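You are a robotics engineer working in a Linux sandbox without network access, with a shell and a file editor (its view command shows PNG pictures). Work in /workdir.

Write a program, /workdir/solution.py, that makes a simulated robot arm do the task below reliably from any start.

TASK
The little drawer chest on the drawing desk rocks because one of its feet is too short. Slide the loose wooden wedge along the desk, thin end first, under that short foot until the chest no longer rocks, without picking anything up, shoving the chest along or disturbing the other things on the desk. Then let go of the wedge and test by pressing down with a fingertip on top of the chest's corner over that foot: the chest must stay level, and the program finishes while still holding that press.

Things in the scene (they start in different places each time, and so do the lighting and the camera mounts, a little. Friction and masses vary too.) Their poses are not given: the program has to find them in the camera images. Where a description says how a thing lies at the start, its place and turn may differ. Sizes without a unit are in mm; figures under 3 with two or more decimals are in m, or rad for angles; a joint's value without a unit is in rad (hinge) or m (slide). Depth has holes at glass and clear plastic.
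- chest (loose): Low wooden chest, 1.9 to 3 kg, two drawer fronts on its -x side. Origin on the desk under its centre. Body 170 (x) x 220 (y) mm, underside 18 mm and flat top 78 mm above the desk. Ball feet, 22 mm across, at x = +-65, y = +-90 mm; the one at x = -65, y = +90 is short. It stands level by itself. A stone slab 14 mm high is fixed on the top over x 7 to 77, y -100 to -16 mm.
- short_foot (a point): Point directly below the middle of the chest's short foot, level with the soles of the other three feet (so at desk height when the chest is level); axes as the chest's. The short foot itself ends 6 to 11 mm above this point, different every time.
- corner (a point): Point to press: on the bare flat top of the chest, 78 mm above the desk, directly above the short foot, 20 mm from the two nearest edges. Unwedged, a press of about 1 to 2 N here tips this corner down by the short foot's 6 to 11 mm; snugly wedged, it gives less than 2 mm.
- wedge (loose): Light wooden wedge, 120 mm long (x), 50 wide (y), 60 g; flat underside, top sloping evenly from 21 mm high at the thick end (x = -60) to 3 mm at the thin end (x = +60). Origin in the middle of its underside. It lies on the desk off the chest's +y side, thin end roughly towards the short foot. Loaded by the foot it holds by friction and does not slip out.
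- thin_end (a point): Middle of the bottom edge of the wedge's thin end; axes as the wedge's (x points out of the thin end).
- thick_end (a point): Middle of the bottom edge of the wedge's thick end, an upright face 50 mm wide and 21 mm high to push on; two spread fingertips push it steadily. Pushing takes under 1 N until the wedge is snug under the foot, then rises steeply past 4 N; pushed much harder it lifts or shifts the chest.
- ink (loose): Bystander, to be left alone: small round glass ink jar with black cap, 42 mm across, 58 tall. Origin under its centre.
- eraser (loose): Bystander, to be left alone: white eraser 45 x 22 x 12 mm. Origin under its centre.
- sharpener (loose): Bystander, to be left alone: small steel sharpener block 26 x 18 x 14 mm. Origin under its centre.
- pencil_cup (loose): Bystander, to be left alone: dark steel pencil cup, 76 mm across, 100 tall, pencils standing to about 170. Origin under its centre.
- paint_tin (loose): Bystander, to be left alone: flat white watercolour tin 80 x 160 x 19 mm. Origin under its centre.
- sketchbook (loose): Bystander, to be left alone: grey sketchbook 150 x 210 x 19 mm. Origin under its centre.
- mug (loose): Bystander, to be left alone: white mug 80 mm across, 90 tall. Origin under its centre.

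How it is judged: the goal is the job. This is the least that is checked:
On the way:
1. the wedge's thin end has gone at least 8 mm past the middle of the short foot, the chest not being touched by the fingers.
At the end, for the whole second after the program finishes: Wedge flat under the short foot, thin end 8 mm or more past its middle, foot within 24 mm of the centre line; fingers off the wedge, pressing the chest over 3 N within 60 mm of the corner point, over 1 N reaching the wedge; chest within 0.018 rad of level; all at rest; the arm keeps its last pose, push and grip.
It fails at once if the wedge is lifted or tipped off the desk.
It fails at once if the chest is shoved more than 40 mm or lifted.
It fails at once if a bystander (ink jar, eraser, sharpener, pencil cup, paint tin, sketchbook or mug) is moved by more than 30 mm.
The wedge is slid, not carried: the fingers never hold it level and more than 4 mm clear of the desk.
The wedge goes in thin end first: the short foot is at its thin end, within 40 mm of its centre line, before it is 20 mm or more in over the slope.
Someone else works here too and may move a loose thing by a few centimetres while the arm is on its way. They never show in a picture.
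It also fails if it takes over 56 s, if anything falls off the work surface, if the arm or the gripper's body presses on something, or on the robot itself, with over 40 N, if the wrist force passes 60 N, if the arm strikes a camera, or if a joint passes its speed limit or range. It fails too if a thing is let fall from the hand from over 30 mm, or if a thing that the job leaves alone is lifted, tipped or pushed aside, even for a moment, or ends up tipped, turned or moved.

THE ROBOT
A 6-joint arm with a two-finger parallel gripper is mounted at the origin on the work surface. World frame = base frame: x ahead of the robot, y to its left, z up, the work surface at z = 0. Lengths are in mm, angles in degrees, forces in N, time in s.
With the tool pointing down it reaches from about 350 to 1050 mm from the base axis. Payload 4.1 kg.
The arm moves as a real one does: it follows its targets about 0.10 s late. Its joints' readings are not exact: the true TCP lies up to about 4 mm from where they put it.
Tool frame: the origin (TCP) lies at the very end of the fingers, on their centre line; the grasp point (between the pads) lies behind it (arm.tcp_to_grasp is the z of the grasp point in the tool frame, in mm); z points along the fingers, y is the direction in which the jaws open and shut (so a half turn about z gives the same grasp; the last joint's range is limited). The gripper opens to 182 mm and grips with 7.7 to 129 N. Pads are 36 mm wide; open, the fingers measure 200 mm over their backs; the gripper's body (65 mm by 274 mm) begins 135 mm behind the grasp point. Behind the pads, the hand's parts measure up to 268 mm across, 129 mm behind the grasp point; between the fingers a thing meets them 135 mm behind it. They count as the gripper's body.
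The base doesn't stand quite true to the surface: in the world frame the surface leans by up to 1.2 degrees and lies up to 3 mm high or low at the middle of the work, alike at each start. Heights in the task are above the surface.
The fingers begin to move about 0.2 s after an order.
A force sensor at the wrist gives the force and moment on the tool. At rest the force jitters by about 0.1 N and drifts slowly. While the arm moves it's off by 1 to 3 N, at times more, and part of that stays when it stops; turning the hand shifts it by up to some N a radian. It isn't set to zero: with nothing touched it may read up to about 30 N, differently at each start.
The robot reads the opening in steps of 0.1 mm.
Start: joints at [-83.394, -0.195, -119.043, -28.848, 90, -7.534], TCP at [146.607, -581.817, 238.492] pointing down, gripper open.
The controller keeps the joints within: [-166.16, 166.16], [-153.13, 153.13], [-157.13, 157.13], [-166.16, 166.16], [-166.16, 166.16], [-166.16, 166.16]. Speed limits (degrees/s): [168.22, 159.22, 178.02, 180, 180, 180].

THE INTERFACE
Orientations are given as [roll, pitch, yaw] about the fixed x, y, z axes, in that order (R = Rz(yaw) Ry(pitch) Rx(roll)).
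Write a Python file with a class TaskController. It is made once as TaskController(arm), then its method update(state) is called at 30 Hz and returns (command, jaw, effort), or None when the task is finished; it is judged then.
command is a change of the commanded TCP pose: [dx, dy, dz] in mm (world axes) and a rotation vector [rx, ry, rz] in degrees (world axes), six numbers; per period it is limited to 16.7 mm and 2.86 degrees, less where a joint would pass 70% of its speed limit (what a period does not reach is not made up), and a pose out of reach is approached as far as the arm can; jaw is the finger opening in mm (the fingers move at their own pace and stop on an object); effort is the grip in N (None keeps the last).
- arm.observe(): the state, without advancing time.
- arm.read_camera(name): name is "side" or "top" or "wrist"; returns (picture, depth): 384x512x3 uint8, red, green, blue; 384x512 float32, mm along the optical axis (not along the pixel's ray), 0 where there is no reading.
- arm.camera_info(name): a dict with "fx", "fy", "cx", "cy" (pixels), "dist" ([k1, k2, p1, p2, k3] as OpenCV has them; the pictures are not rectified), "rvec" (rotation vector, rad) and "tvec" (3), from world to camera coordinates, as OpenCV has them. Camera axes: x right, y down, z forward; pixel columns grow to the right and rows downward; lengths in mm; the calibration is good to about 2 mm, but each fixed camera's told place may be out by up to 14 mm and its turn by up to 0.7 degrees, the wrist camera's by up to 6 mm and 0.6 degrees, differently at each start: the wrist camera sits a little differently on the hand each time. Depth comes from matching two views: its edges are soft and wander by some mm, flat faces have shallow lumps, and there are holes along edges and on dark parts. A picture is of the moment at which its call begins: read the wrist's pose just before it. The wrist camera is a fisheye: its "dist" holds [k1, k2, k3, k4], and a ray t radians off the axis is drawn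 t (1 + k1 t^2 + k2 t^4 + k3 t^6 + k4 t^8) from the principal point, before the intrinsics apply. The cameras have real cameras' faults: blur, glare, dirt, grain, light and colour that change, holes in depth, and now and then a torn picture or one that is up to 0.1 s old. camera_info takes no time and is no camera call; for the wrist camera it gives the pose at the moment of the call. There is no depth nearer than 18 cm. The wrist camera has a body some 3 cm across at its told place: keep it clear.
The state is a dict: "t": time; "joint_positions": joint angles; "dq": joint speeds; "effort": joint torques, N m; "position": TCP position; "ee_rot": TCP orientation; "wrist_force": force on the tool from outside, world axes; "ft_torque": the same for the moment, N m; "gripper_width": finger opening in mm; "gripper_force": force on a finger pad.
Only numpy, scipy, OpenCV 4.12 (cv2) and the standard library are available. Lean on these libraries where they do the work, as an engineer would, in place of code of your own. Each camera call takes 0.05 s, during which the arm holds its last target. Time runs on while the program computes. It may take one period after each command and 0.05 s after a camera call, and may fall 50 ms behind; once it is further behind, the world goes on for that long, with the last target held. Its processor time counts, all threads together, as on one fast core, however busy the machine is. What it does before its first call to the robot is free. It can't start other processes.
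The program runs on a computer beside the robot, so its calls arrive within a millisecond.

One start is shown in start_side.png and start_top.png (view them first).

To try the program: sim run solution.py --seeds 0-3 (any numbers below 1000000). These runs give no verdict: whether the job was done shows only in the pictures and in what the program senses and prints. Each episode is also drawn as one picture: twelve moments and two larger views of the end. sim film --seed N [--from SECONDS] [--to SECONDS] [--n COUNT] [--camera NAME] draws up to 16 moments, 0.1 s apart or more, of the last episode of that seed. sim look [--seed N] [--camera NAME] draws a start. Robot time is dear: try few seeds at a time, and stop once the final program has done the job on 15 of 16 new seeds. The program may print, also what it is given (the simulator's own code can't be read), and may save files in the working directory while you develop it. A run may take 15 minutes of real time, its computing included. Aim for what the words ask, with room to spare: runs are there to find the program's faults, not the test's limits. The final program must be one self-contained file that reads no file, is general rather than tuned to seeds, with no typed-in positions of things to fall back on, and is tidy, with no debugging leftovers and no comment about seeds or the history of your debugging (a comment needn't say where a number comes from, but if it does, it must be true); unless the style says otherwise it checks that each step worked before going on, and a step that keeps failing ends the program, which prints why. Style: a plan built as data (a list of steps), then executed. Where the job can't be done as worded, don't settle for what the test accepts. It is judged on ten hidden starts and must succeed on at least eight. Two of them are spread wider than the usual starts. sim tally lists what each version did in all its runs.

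```bash
cd /workdir; ls -la; sim --help; nproc; python3 -V
```

View /workdir/start_side.png

View /workdir/start_top.png

```text
total 616
drwxr-xr-x  3 agent agent   4096 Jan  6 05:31 .
drwxr-xr-x 23 root  root    4096 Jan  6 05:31 ..
drwxr-xr-x  2 agent agent   4096 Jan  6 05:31 pics
-rw-r--r--  1 agent agent 345032 Jan  1  1970 start_side.png
-rw-r--r--  1 agent agent 267359 Jan  1  1970 start_top.png
usage: sim [-h] {run,look,film,tally} ...

positional arguments:
  {run,look,film,tally}

options:
  -h, --help            show this help message and exit
4
Python 3.13.15
```

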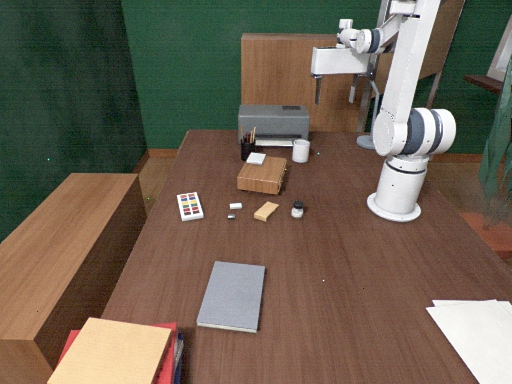

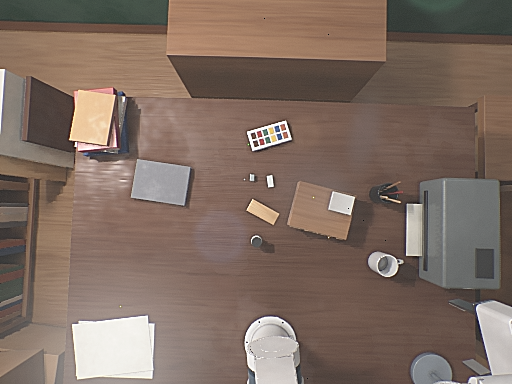

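```bash
cd /workdir; for c in run look film tally; do sim $c --help; done; ls pics; python3 -c "import numpy,scipy,cv2;print(numpy.__version__,scipy.__version__,cv2.__version__)"; python3 -c "import matplotlib"
```

```text
usage: sim run [-h] [--seeds SEEDS] [--film] program

positional arguments:
  program

options:
  -h, --help     show this help message and exit
  --seeds SEEDS
  --film
usage: sim look [-h] [--seed SEED] [--camera CAMERA]

options:
  -h, --help       show this help message and exit
  --seed SEED
  --camera CAMERA
usage: sim film [-h] [--seed SEED] [--from START] [--to STOP] [--n N]
                [--camera CAMERA]

options:
  -h, --help       show this help message and exit
  --seed SEED
  --from START
  --to STOP
  --n N
  --camera CAMERA
usage: sim tally [-h] [program]

positional arguments:
  program

options:
  -h, --help  show this help message and exit
2.3.5 1.16.1 4.12.0
Traceback (most recent call last):
  File "<string>", line 1, in <module>
    import matplotlib
ModuleNotFoundError: No module named 'matplotlib'
```

```bash
cd /workdir; mkdir -p dev data; cat > dev/cap0.py <<'E'
import numpy as np, pickle, time, os
class TaskController:
    def __init__(s, arm):
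        s.arm=arm
        st=arm.observe(); print(st); print([a for a in dir(arm) if not a.startswith('_')], arm.tcp_to_grasp)
        d={'st':st}
        for n in ('side','top','wrist'):
            d[n]=[(arm.read_camera(n),arm.camera_info(n)) for _ in range(3)]
            print(n,d[n][0][1])
        k=len([f for f in os.listdir('data') if f.startswith('s0')])
        pickle.dump(d,open('data/s0_%d.pkl'%time.time_ns(),'wb'))
    def update(s,state): return None
E
sim run dev/cap0.py --seeds 0-5; ls data pics
```

```text
seed 0: ran (1.75 s)
  peaks (forces smoothed over 0.04 s; joint_speed as a share of its limit): {'wrist_N': 0.06, 'joint_speed': 0.0}
  printed:
    {'t': 0.0, 'joint_positions': array([ -83.39386768,   -0.16964335, -119.08099532,  -28.82913663,
             90.0002325 ,   -7.53464745]), 'dq': array([ 0.09437611, -0.04337309, -0.16150175, -0.0571135 , -0.1381714 ,
           -0.01196437]), 'effort': array([-1.83557049e-01, -2.81622356e+01,  3.74036868e+01, -6.50194425e+00,
           -5.88453727e-03,  8.68958771e-03]), 'position': array([ 146.5536253 , -581.33935073,  237.7654949 ]), 'ee_rot': array([-1.79988989e+02,  8.14749847e-02, -7.58592126e+01]), 'wrist_force': array([  4.11156682,   7.7924527 , -13.04534221]), 'ft_torque': array([ 0.27190083, -0.01400822,  0.07867099]), 'gripper_force': 0.0, 'gripper_width': 182.18200000000002}
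    ['PlanningError', 'camera_info', 'observe', 'read_camera', 'tcp_to_grasp'] -11.5
    side {'fx': 314.92800000000005, 'fy': 314.112, 'cx': 248.756, 'cy': 193.3, 'dist': array([-0.05142,  0.05377, -0.00019,  0.00067, -0.01749]), 'rvec': array([-0.05233703,  2.76158351, -1.4879277 ]), 'tvec': array([ 574.34668764,   42.96626469, 1213.75492299])}
    top {'fx': 314.25600000000003, 'fy': 313.77600000000007, 'cx': 257.38800000000003, 'cy': 194.5, 'dist': array([-0.05363,  0.0599 ,  0.00045,  0.00134, -0.0205 ]), 'rvec': array([ 2.17041744, -2.19940995,  0.06387951]), 'tvec': array([  55.85922392,  580.26054041, 1177.81941117])}
    wrist {'fx': 335.44000000000005, 'fy': 335.20000000000005, 'cx': 255.5, 'cy': 191.5, 'dist': array([-0.012,  0.   ,  0.   ,  0.   ]), 'rvec': array([-0.38177487,  3.0694559 ,  0.35412215]), 'tvec': array([  3.55374329, 554.24697195, 625.40182783])}
seed 1: ran (1.75 s)
  peaks (forces smoothed over 0.04 s; joint_speed as a share of its limit): {'wrist_N': 0.06, 'joint_speed': 0.0}
  printed:
    {'t': 0.0, 'joint_positions': array([ -83.39374412,   -0.16953011, -119.08116763,  -28.82925962,
             90.00026741,   -7.53432063]), 'dq': array([-0.03022987,  0.04446543, -0.13492545,  0.0103808 ,  0.20856814,
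            0.14525976]), 'effort': array([-1.78808723e-01, -2.81909487e+01,  3.74145241e+01, -6.49869246e+00,
            1.83118722e-02,  2.03216863e-02]), 'position': array([ 146.55495049, -581.33798148,  237.76300601]), 'ee_rot': array([-1.79988934e+02,  8.16316276e-02, -7.58594158e+01]), 'wrist_force': array([ 1.13004087, -7.50718588, -3.36603358]), 'ft_torque': array([ 0.03053221, -0.00034528,  0.03042944]), 'gripper_force': 0.0, 'gripper_width': 182.18200000000002}
    ['PlanningError', 'camera_info', 'observe', 'read_camera', 'tcp_to_grasp'] -11.5
    side {'fx': 314.92800000000005, 'fy': 314.112, 'cx': 248.756, 'cy': 193.3, 'dist': array([-0.05142,  0.05377, -0.00019,  0.00067, -0.01749]), 'rvec': array([-0.01858563, -2.755724  ,  1.47724454]), 'tvec': array([ 570.02957044,   15.60503464, 1236.20749667])}
    top {'fx': 314.25600000000003, 'fy': 313.77600000000007, 'cx': 257.38800000000003, 'cy': 194.5, 'dist': array([-0.05363,  0.0599 ,  0.00045,  0.00134, -0.0205 ]), 'rvec': array([ 2.15293807, -2.19743877,  0.06569563]), 'tvec': array([  83.35202175,  565.66889749, 1187.67825747])}
    wrist {'fx': 335.44000000000005, 'fy': 335.20000000000005, 'cx': 255.5, 'cy': 191.5, 'dist': array([-0.012,  0.   ,  0.   ,  0.   ]), 'rvec': array([-0.38177487,  3.0694559 ,  0.35412215]), 'tvec': array([  3.54541422, 554.24688215, 625.39869317])}
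seed 2: ran (1.75 s)
  peaks (forces smoothed over 0.04 s; joint_speed as a share of its limit): {'wrist_N': 0.06, 'joint_speed': 0.0}
  printed:
    {'t': 0.0, 'joint_positions': array([ -83.39357781,   -0.16952588, -119.08108816,  -28.82914815,
             90.00013298,   -7.5342215 ]), 'dq': array([-0.05270026, -0.06803644,  0.13353161,  0.08289331,  0.12125757,
           -0.14445936]), 'effort': array([-1.83478388e-01, -2.82102499e+01,  3.74028310e+01, -6.50238077e+00,
           -3.89768746e-03, -1.58417684e-02]), 'position': array([ 146.55591449, -581.33774473,  237.76335586]), 'ee_rot': array([-1.79989062e+02,  8.16851884e-02, -7.58593486e+01]), 'wrist_force': array([ -0.30839447,  -2.79623537, -11.21602798]), 'ft_torque': array([ 0.0453996 , -0.17117584,  0.0432735 ]), 'gripper_force': 0.0, 'gripper_width': 182.18200000000002}
    ['PlanningError', 'camera_info', 'observe', 'read_camera', 'tcp_to_grasp'] -11.5
    side {'fx': 314.92800000000005, 'fy': 314.112, 'cx': 248.756, 'cy': 193.3, 'dist': array([-0.05142,  0.05377, -0.00019,  0.00067, -0.01749]), 'rvec': array([ 0.04654876, -2.75877761,  1.45765932]), 'tvec': array([ 599.0989842 ,   34.51877348, 1242.04258734])}
    top {'fx': 314.25600000000003, 'fy': 313.77600000000007, 'cx': 257.38800000000003, 'cy': 194.5, 'dist': array([-0.05363,  0.0599 ,  0.00045,  0.00134, -0.0205 ]), 'rvec': array([ 2.20531077, -2.17507999,  0.09763798]), 'tvec': array([  41.89418208,  585.92948764, 1203.10729376])}
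    wrist {'fx': 335.44000000000005, 'fy': 335.20000000000005, 'cx': 255.5, 'cy': 191.5, 'dist': array([-0.012,  0.   ,  0.   ,  0.   ]), 'rvec': array([-0.38177487,  3.0694559 ,  0.35412215]), 'tvec': array([  3.53762406, 554.25547878, 625.39639189])}
seed 3: ran (1.75 s)
  peaks (forces smoothed over 0.04 s; joint_speed as a share of its limit): {'wrist_N': 0.06, 'joint_speed': 0.0}
  printed:
    {'t': 0.0, 'joint_positions': array([ -83.39369765,   -0.16954811, -119.08121157,  -28.8291622 ,
             90.0004337 ,   -7.53438573]), 'dq': array([-0.0823749 ,  0.10273197,  0.03866526,  0.11876209, -0.02352201,
           -0.1021443 ]), 'effort': array([-2.01804992e-01, -2.82426780e+01,  3.73978981e+01, -6.47781510e+00,
            6.43501484e-03, -3.20908702e-03]), 'position': array([ 146.55622658, -581.33684903,  237.76235796]), 'ee_rot': array([-1.79988752e+02,  8.17321092e-02, -7.58593042e+01]), 'wrist_force': array([3.70192089, 0.04428434, 0.46128358]), 'ft_torque': array([-0.01325438, -0.04580561,  0.03828288]), 'gripper_force': 0.0, 'gripper_width': 182.18200000000002}
    ['PlanningError', 'camera_info', 'observe', 'read_camera', 'tcp_to_grasp'] -11.5
    side {'fx': 314.92800000000005, 'fy': 314.112, 'cx': 248.756, 'cy': 193.3, 'dist': array([-0.05142,  0.05377, -0.00019,  0.00067, -0.01749]), 'rvec': array([ 0.03087533, -2.73090595,  1.53633726]), 'tvec': array([ 559.97241007,   64.60430748, 1239.05906498])}
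    top {'fx': 314.25600000000003, 'fy': 313.77600000000007, 'cx': 257.38800000000003, 'cy': 194.5, 'dist': array([-0.05363,  0.0599 ,  0.00045,  0.00134, -0.0205 ]), 'rvec': array([ 2.21946133, -2.16796003,  0.02988889]), 'tvec': array([  55.29568264,  557.75111196, 1219.17040878])}
    wrist {'fx': 335.44000000000005, 'fy': 335.20000000000005, 'cx': 255.5, 'cy': 191.5, 'dist': array([-0.012,  0.   ,  0.   ,  0.   ]), 'rvec': array([-0.38177487,  3.0694559 ,  0.35412215]), 'tvec': array([  3.54924505, 554.24758696, 625.40019575])}
seed 4: ran (1.75 s)
  peaks (forces smoothed over 0.04 s; joint_speed as a share of its limit): {'wrist_N': 0.06, 'joint_speed': 0.0}
  printed:
    {'t': 0.0, 'joint_positions': array([ -83.39371501,   -0.16952491, -119.08112305,  -28.82906312,
             90.00029318,   -7.53439415]), 'dq': array([-0.0154232 ,  0.05537043, -0.03230705, -0.06255115, -0.07109217,
            0.030898  ]), 'effort': array([-1.87297050e-01, -2.82272392e+01,  3.73978000e+01, -6.49369746e+00,
           -2.34799618e-02, -1.20512421e-02]), 'position': array([ 146.55530827, -581.33721143,  237.76265314]), 'ee_rot': array([-1.79988887e+02,  8.17840016e-02, -7.58593131e+01]), 'wrist_force': array([-9.2803499 , -0.83001513, -2.77622731]), 'ft_torque': array([-0.04432121,  0.25545344,  0.09224831]), 'gripper_force': 0.0, 'gripper_width': 182.18200000000002}
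    ['PlanningError', 'camera_info', 'observe', 'read_camera', 'tcp_to_grasp'] -11.5
    side {'fx': 314.92800000000005, 'fy': 314.112, 'cx': 248.756, 'cy': 193.3, 'dist': array([-0.05142,  0.05377, -0.00019,  0.00067, -0.01749]), 'rvec': array([ 0.0211076 ,  2.76503003, -1.45923171]), 'tvec': array([ 551.70674482,   35.58867886, 1235.13451113])}
    top {'fx': 314.25600000000003, 'fy': 313.77600000000007, 'cx': 257.38800000000003, 'cy': 194.5, 'dist': array([-0.05363,  0.0599 ,  0.00045,  0.00134, -0.0205 ]), 'rvec': array([ 2.17504363, -2.16240411,  0.05859198]), 'tvec': array([  67.24542275,  574.17835411, 1184.90101452])}
    wrist {'fx': 335.44000000000005, 'fy': 335.20000000000005, 'cx': 255.5, 'cy': 191.5, 'dist': array([-0.012,  0.   ,  0.   ,  0.   ]), 'rvec': array([-0.38177487,  3.0694559 ,  0.35412215]), 'tvec': array([  3.54432981, 554.24497692, 625.39812527])}
seed 5: ran (1.75 s)
  peaks (forces smoothed over 0.04 s; joint_speed as a share of its limit): {'wrist_N': 0.06, 'joint_speed': 0.0}
  printed:
    {'t': 0.0, 'joint_positions': array([ -83.39368834,   -0.16965592, -119.08115518,  -28.82935062,
             90.00031665,   -7.53454941]), 'dq': array([ 0.0532334 ,  0.20287043, -0.06890206, -0.14294607,  0.06760944,
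           -0.0147975 ]), 'effort': array([-1.85131175e-01, -2.82673708e+01,  3.73758682e+01, -6.48360520e+00,
           -2.93568579e-02,  1.01251550e-02]), 'position': array([ 146.55587528, -581.33857963,  237.76479356]), 'ee_rot': array([-1.79988914e+02,  8.13978440e-02, -7.58591313e+01]), 'wrist_force': array([ 1.7374173 , -9.14883612, -1.80542   ]), 'ft_torque': array([-0.63122486, -0.06287667, -0.30235341]), 'gripper_force': 0.0, 'gripper_width': 182.18200000000002}
    ['PlanningError', 'camera_info', 'observe', 'read_camera', 'tcp_to_grasp'] -11.5
    side {'fx': 314.92800000000005, 'fy': 314.112, 'cx': 248.756, 'cy': 193.3, 'dist': array([-0.05142,  0.05377, -0.00019,  0.00067, -0.01749]), 'rvec': array([-0.00580192, -2.73585038,  1.48393903]), 'tvec': array([ 569.28947348,   38.6253386 , 1228.70519916])}
    top {'fx': 314.25600000000003, 'fy': 313.77600000000007, 'cx': 257.38800000000003, 'cy': 194.5, 'dist': array([-0.05363,  0.0599 ,  0.00045,  0.00134, -0.0205 ]), 'rvec': array([ 2.1709235 , -2.21776995,  0.07867529]), 'tvec': array([  63.05698131,  562.90480775, 1186.18448297])}
    wrist {'fx': 335.44000000000005, 'fy': 335.20000000000005, 'cx': 255.5, 'cy': 191.5, 'dist': array([-0.012,  0.   ,  0.   ,  0.   ]), 'rvec': array([-0.38177487,  3.0694559 ,  0.35412215]), 'tvec': array([  3.54307673, 554.25527919, 625.39846437])}
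6 run
data:
s0_1799213534964727139.pkl
s0_1799213534989477967.pkl
s0_1799213535004491218.pkl
s0_1799213535078123550.pkl
s0_1799213538583274577.pkl
s0_1799213538750444017.pkl

pics:
```

```bash
cd /workdir; cat > dev/v0.py <<'E'
import pickle,glob,numpy as np,cv2
from scipy.spatial.transform import Rotation as Ro
rows=[];rows2=[]
for f in sorted(glob.glob('data/s0*')):
    d=pickle.load(open(f,'rb'))
    (im,dp),ci=d['top'][0]
    K=np.array([[ci['fx'],0,ci['cx']],[0,ci['fy'],ci['cy']],[0,0,1]])
    uv=np.stack(np.meshgrid(np.arange(512),np.arange(384)),-1).reshape(-1,1,2).astype(float)
    n=cv2.undistortPoints(uv,K,ci['dist']).reshape(384,512,2)
    R=cv2.Rodrigues(ci['rvec'])[0]
    P=(np.dstack([n*dp[...,None],dp])-ci['tvec'])@R
    h=cv2.applyColorMap(np.clip((P[...,2]+20)*2,0,255).astype(np.uint8),cv2.COLORMAP_TURBO);h[dp==0]=0
    c=lambda a:cv2.resize(a[100:300,170:430],None,fx=2,fy=2,interpolation=cv2.INTER_NEAREST)
    rows.append(np.hstack([c(im[...,::-1]),c(h)]))
cv2.imwrite('pics/a.png',np.vstack([np.hstack(rows[i:i+2]) for i in (0,2,4)]))
st=d['st'];ci=d['wrist'][0][1]
R=cv2.Rodrigues(ci['rvec'])[0];C=-R.T@ci['tvec'];T=Ro.from_euler('xyz',st['ee_rot'],degrees=True).as_matrix()
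print(T.T@(C-st['position']),T.T@R.T)
cv2.imwrite('pics/b.png',cv2.resize(d['wrist'][0][0][0][...,::-1],None,fx=2,fy=2))
E
python3 dev/v0.py
```

View /workdir/pics/a.png

View /workdir/pics/b.png

```text
[  82.22428982   -3.95846642 -245.11278764] [[ 6.80234897e-04 -9.74051977e-01 -2.26323404e-01]
 [ 9.99999752e-01  6.21395996e-04  3.31219524e-04]
 [-1.81988576e-04 -2.26323573e-01  9.74052158e-01]]
```

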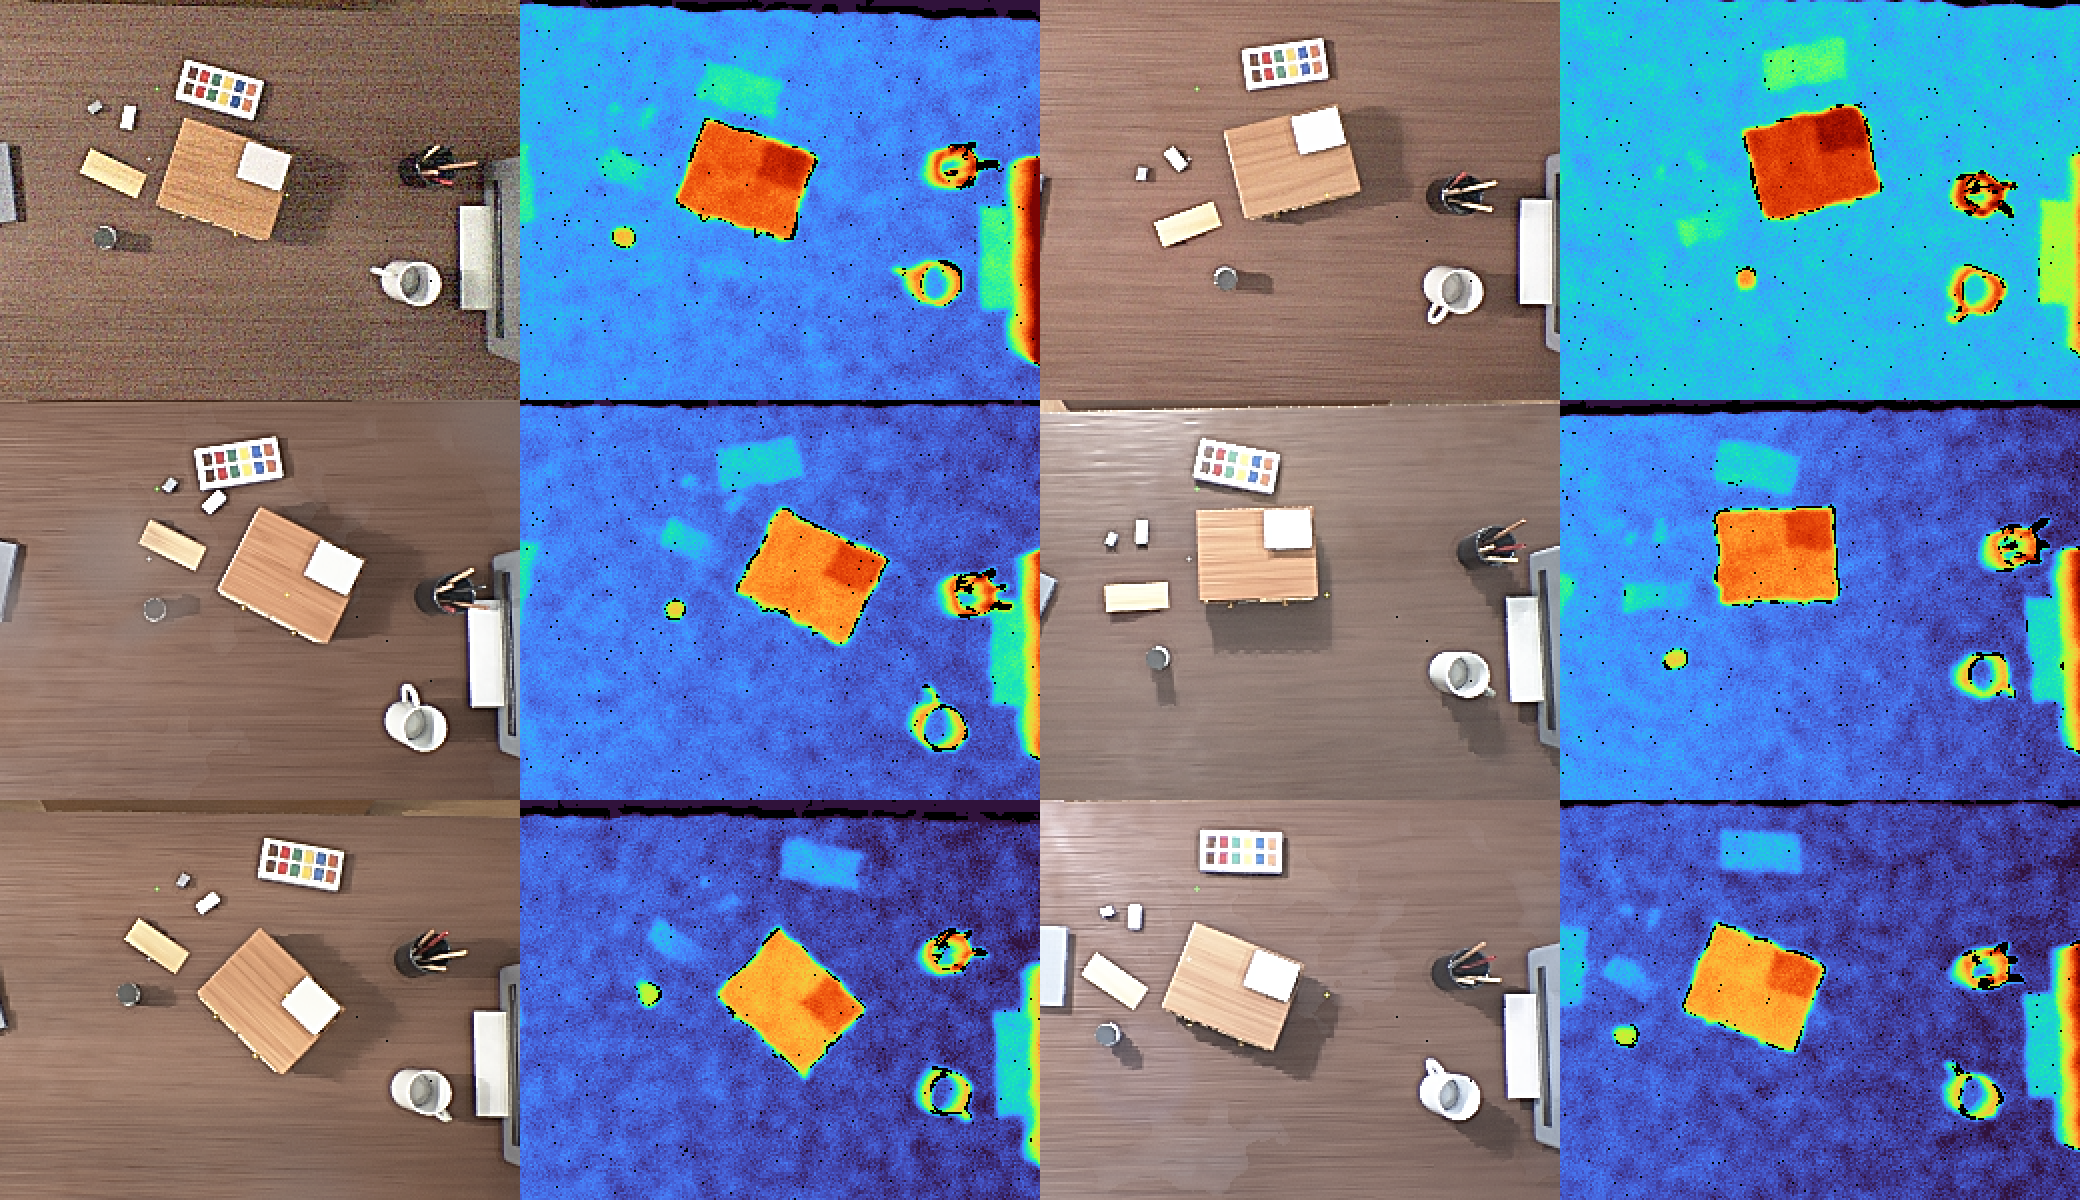

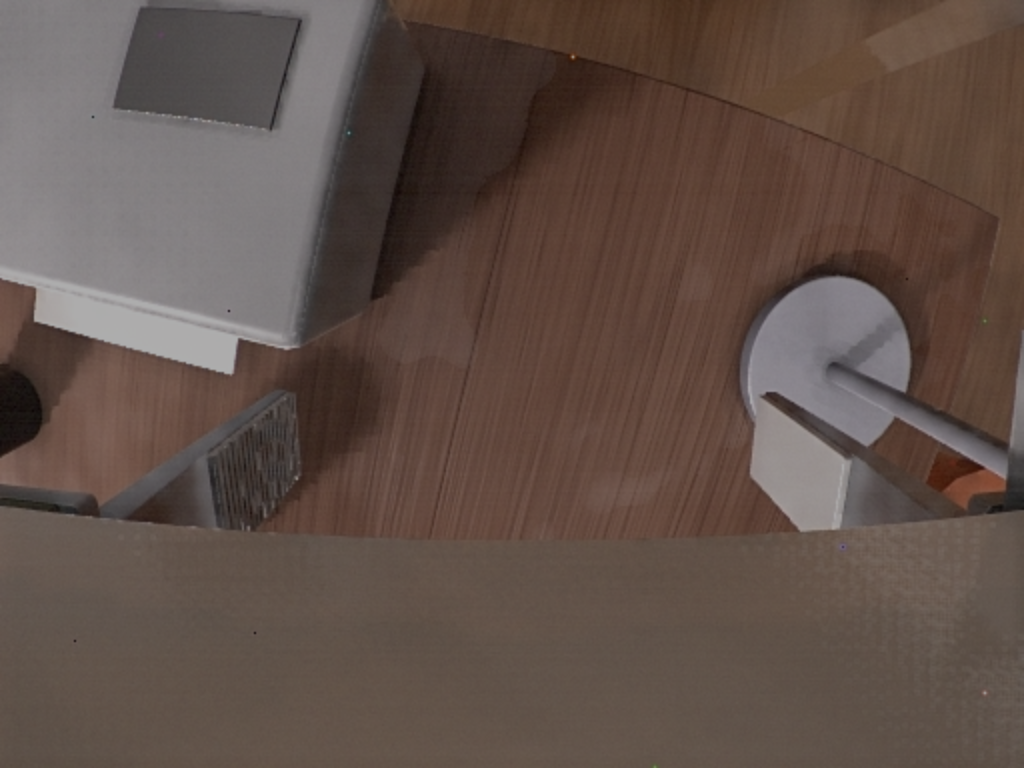

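```bash
cd /workdir; sim look --seed 10 --camera top; ls -la . pics; time (for s in $(seq 11 45); do sim look --seed $s --camera top >/dev/null; done); ls pics | head -50
```

```text
picture: /workdir/pics/look_1.png
.:
total 624
drwxr-xr-x  5 agent agent   4096 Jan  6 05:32 .
drwxr-xr-x 23 root  root    4096 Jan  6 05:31 ..
drwxr-xr-x  2 agent agent   4096 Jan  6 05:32 data
drwxr-xr-x  2 agent agent   4096 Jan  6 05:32 dev
drwxr-xr-x  2 agent agent   4096 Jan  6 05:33 pics
-rw-r--r--  1 agent agent 345032 Jan  1  1970 start_side.png
-rw-r--r--  1 agent agent 267359 Jan  1  1970 start_top.png

pics:
total 4444
drwxr-xr-x 2 agent agent    4096 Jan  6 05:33 .
drwxr-xr-x 5 agent agent    4096 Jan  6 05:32 ..
-rw-r--r-- 1 agent agent 3424566 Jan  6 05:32 a.png
-rw-r--r-- 1 agent agent  749438 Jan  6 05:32 b.png
-rw-r--r-- 1 agent agent  363108 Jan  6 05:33 look_1.png
a.png
b.png
look_1.png
look_10.png
look_11.png
look_12.png
look_13.png
look_14.png
look_15.png
look_16.png
look_17.png
look_18.png
look_19.png
look_2.png
look_20.png
look_21.png
look_22.png
look_23.png
look_24.png
look_25.png
look_26.png
look_27.png
look_28.png
look_29.png
look_3.png
look_30.png
look_31.png
look_32.png
look_33.png
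look_34.png
look_35.png
look_36.png
look_4.png
look_5.png
look_6.png
look_7.png
look_8.png
look_9.png

real	0m52.711s
user	0m0.956s
sys	0m0.237s
```

```bash
cd /workdir; python3 -c "
import cv2,numpy as np
L=[]
for i in range(1,37):
    a=cv2.imread(f'pics/look_{i}.png');s=a.shape[1]/512
    a=cv2.resize(a,(512,384))[95:305,150:430].copy();cv2.putText(a,str(i+9),(3,15),0,.5,(0,255,0));L.append(a)
cv2.imwrite('pics/a.png',np.vstack([np.hstack(L[i:i+6]) for i in range(0,36,6)]))"; rm pics/look_*
```

View /workdir/pics/a.png

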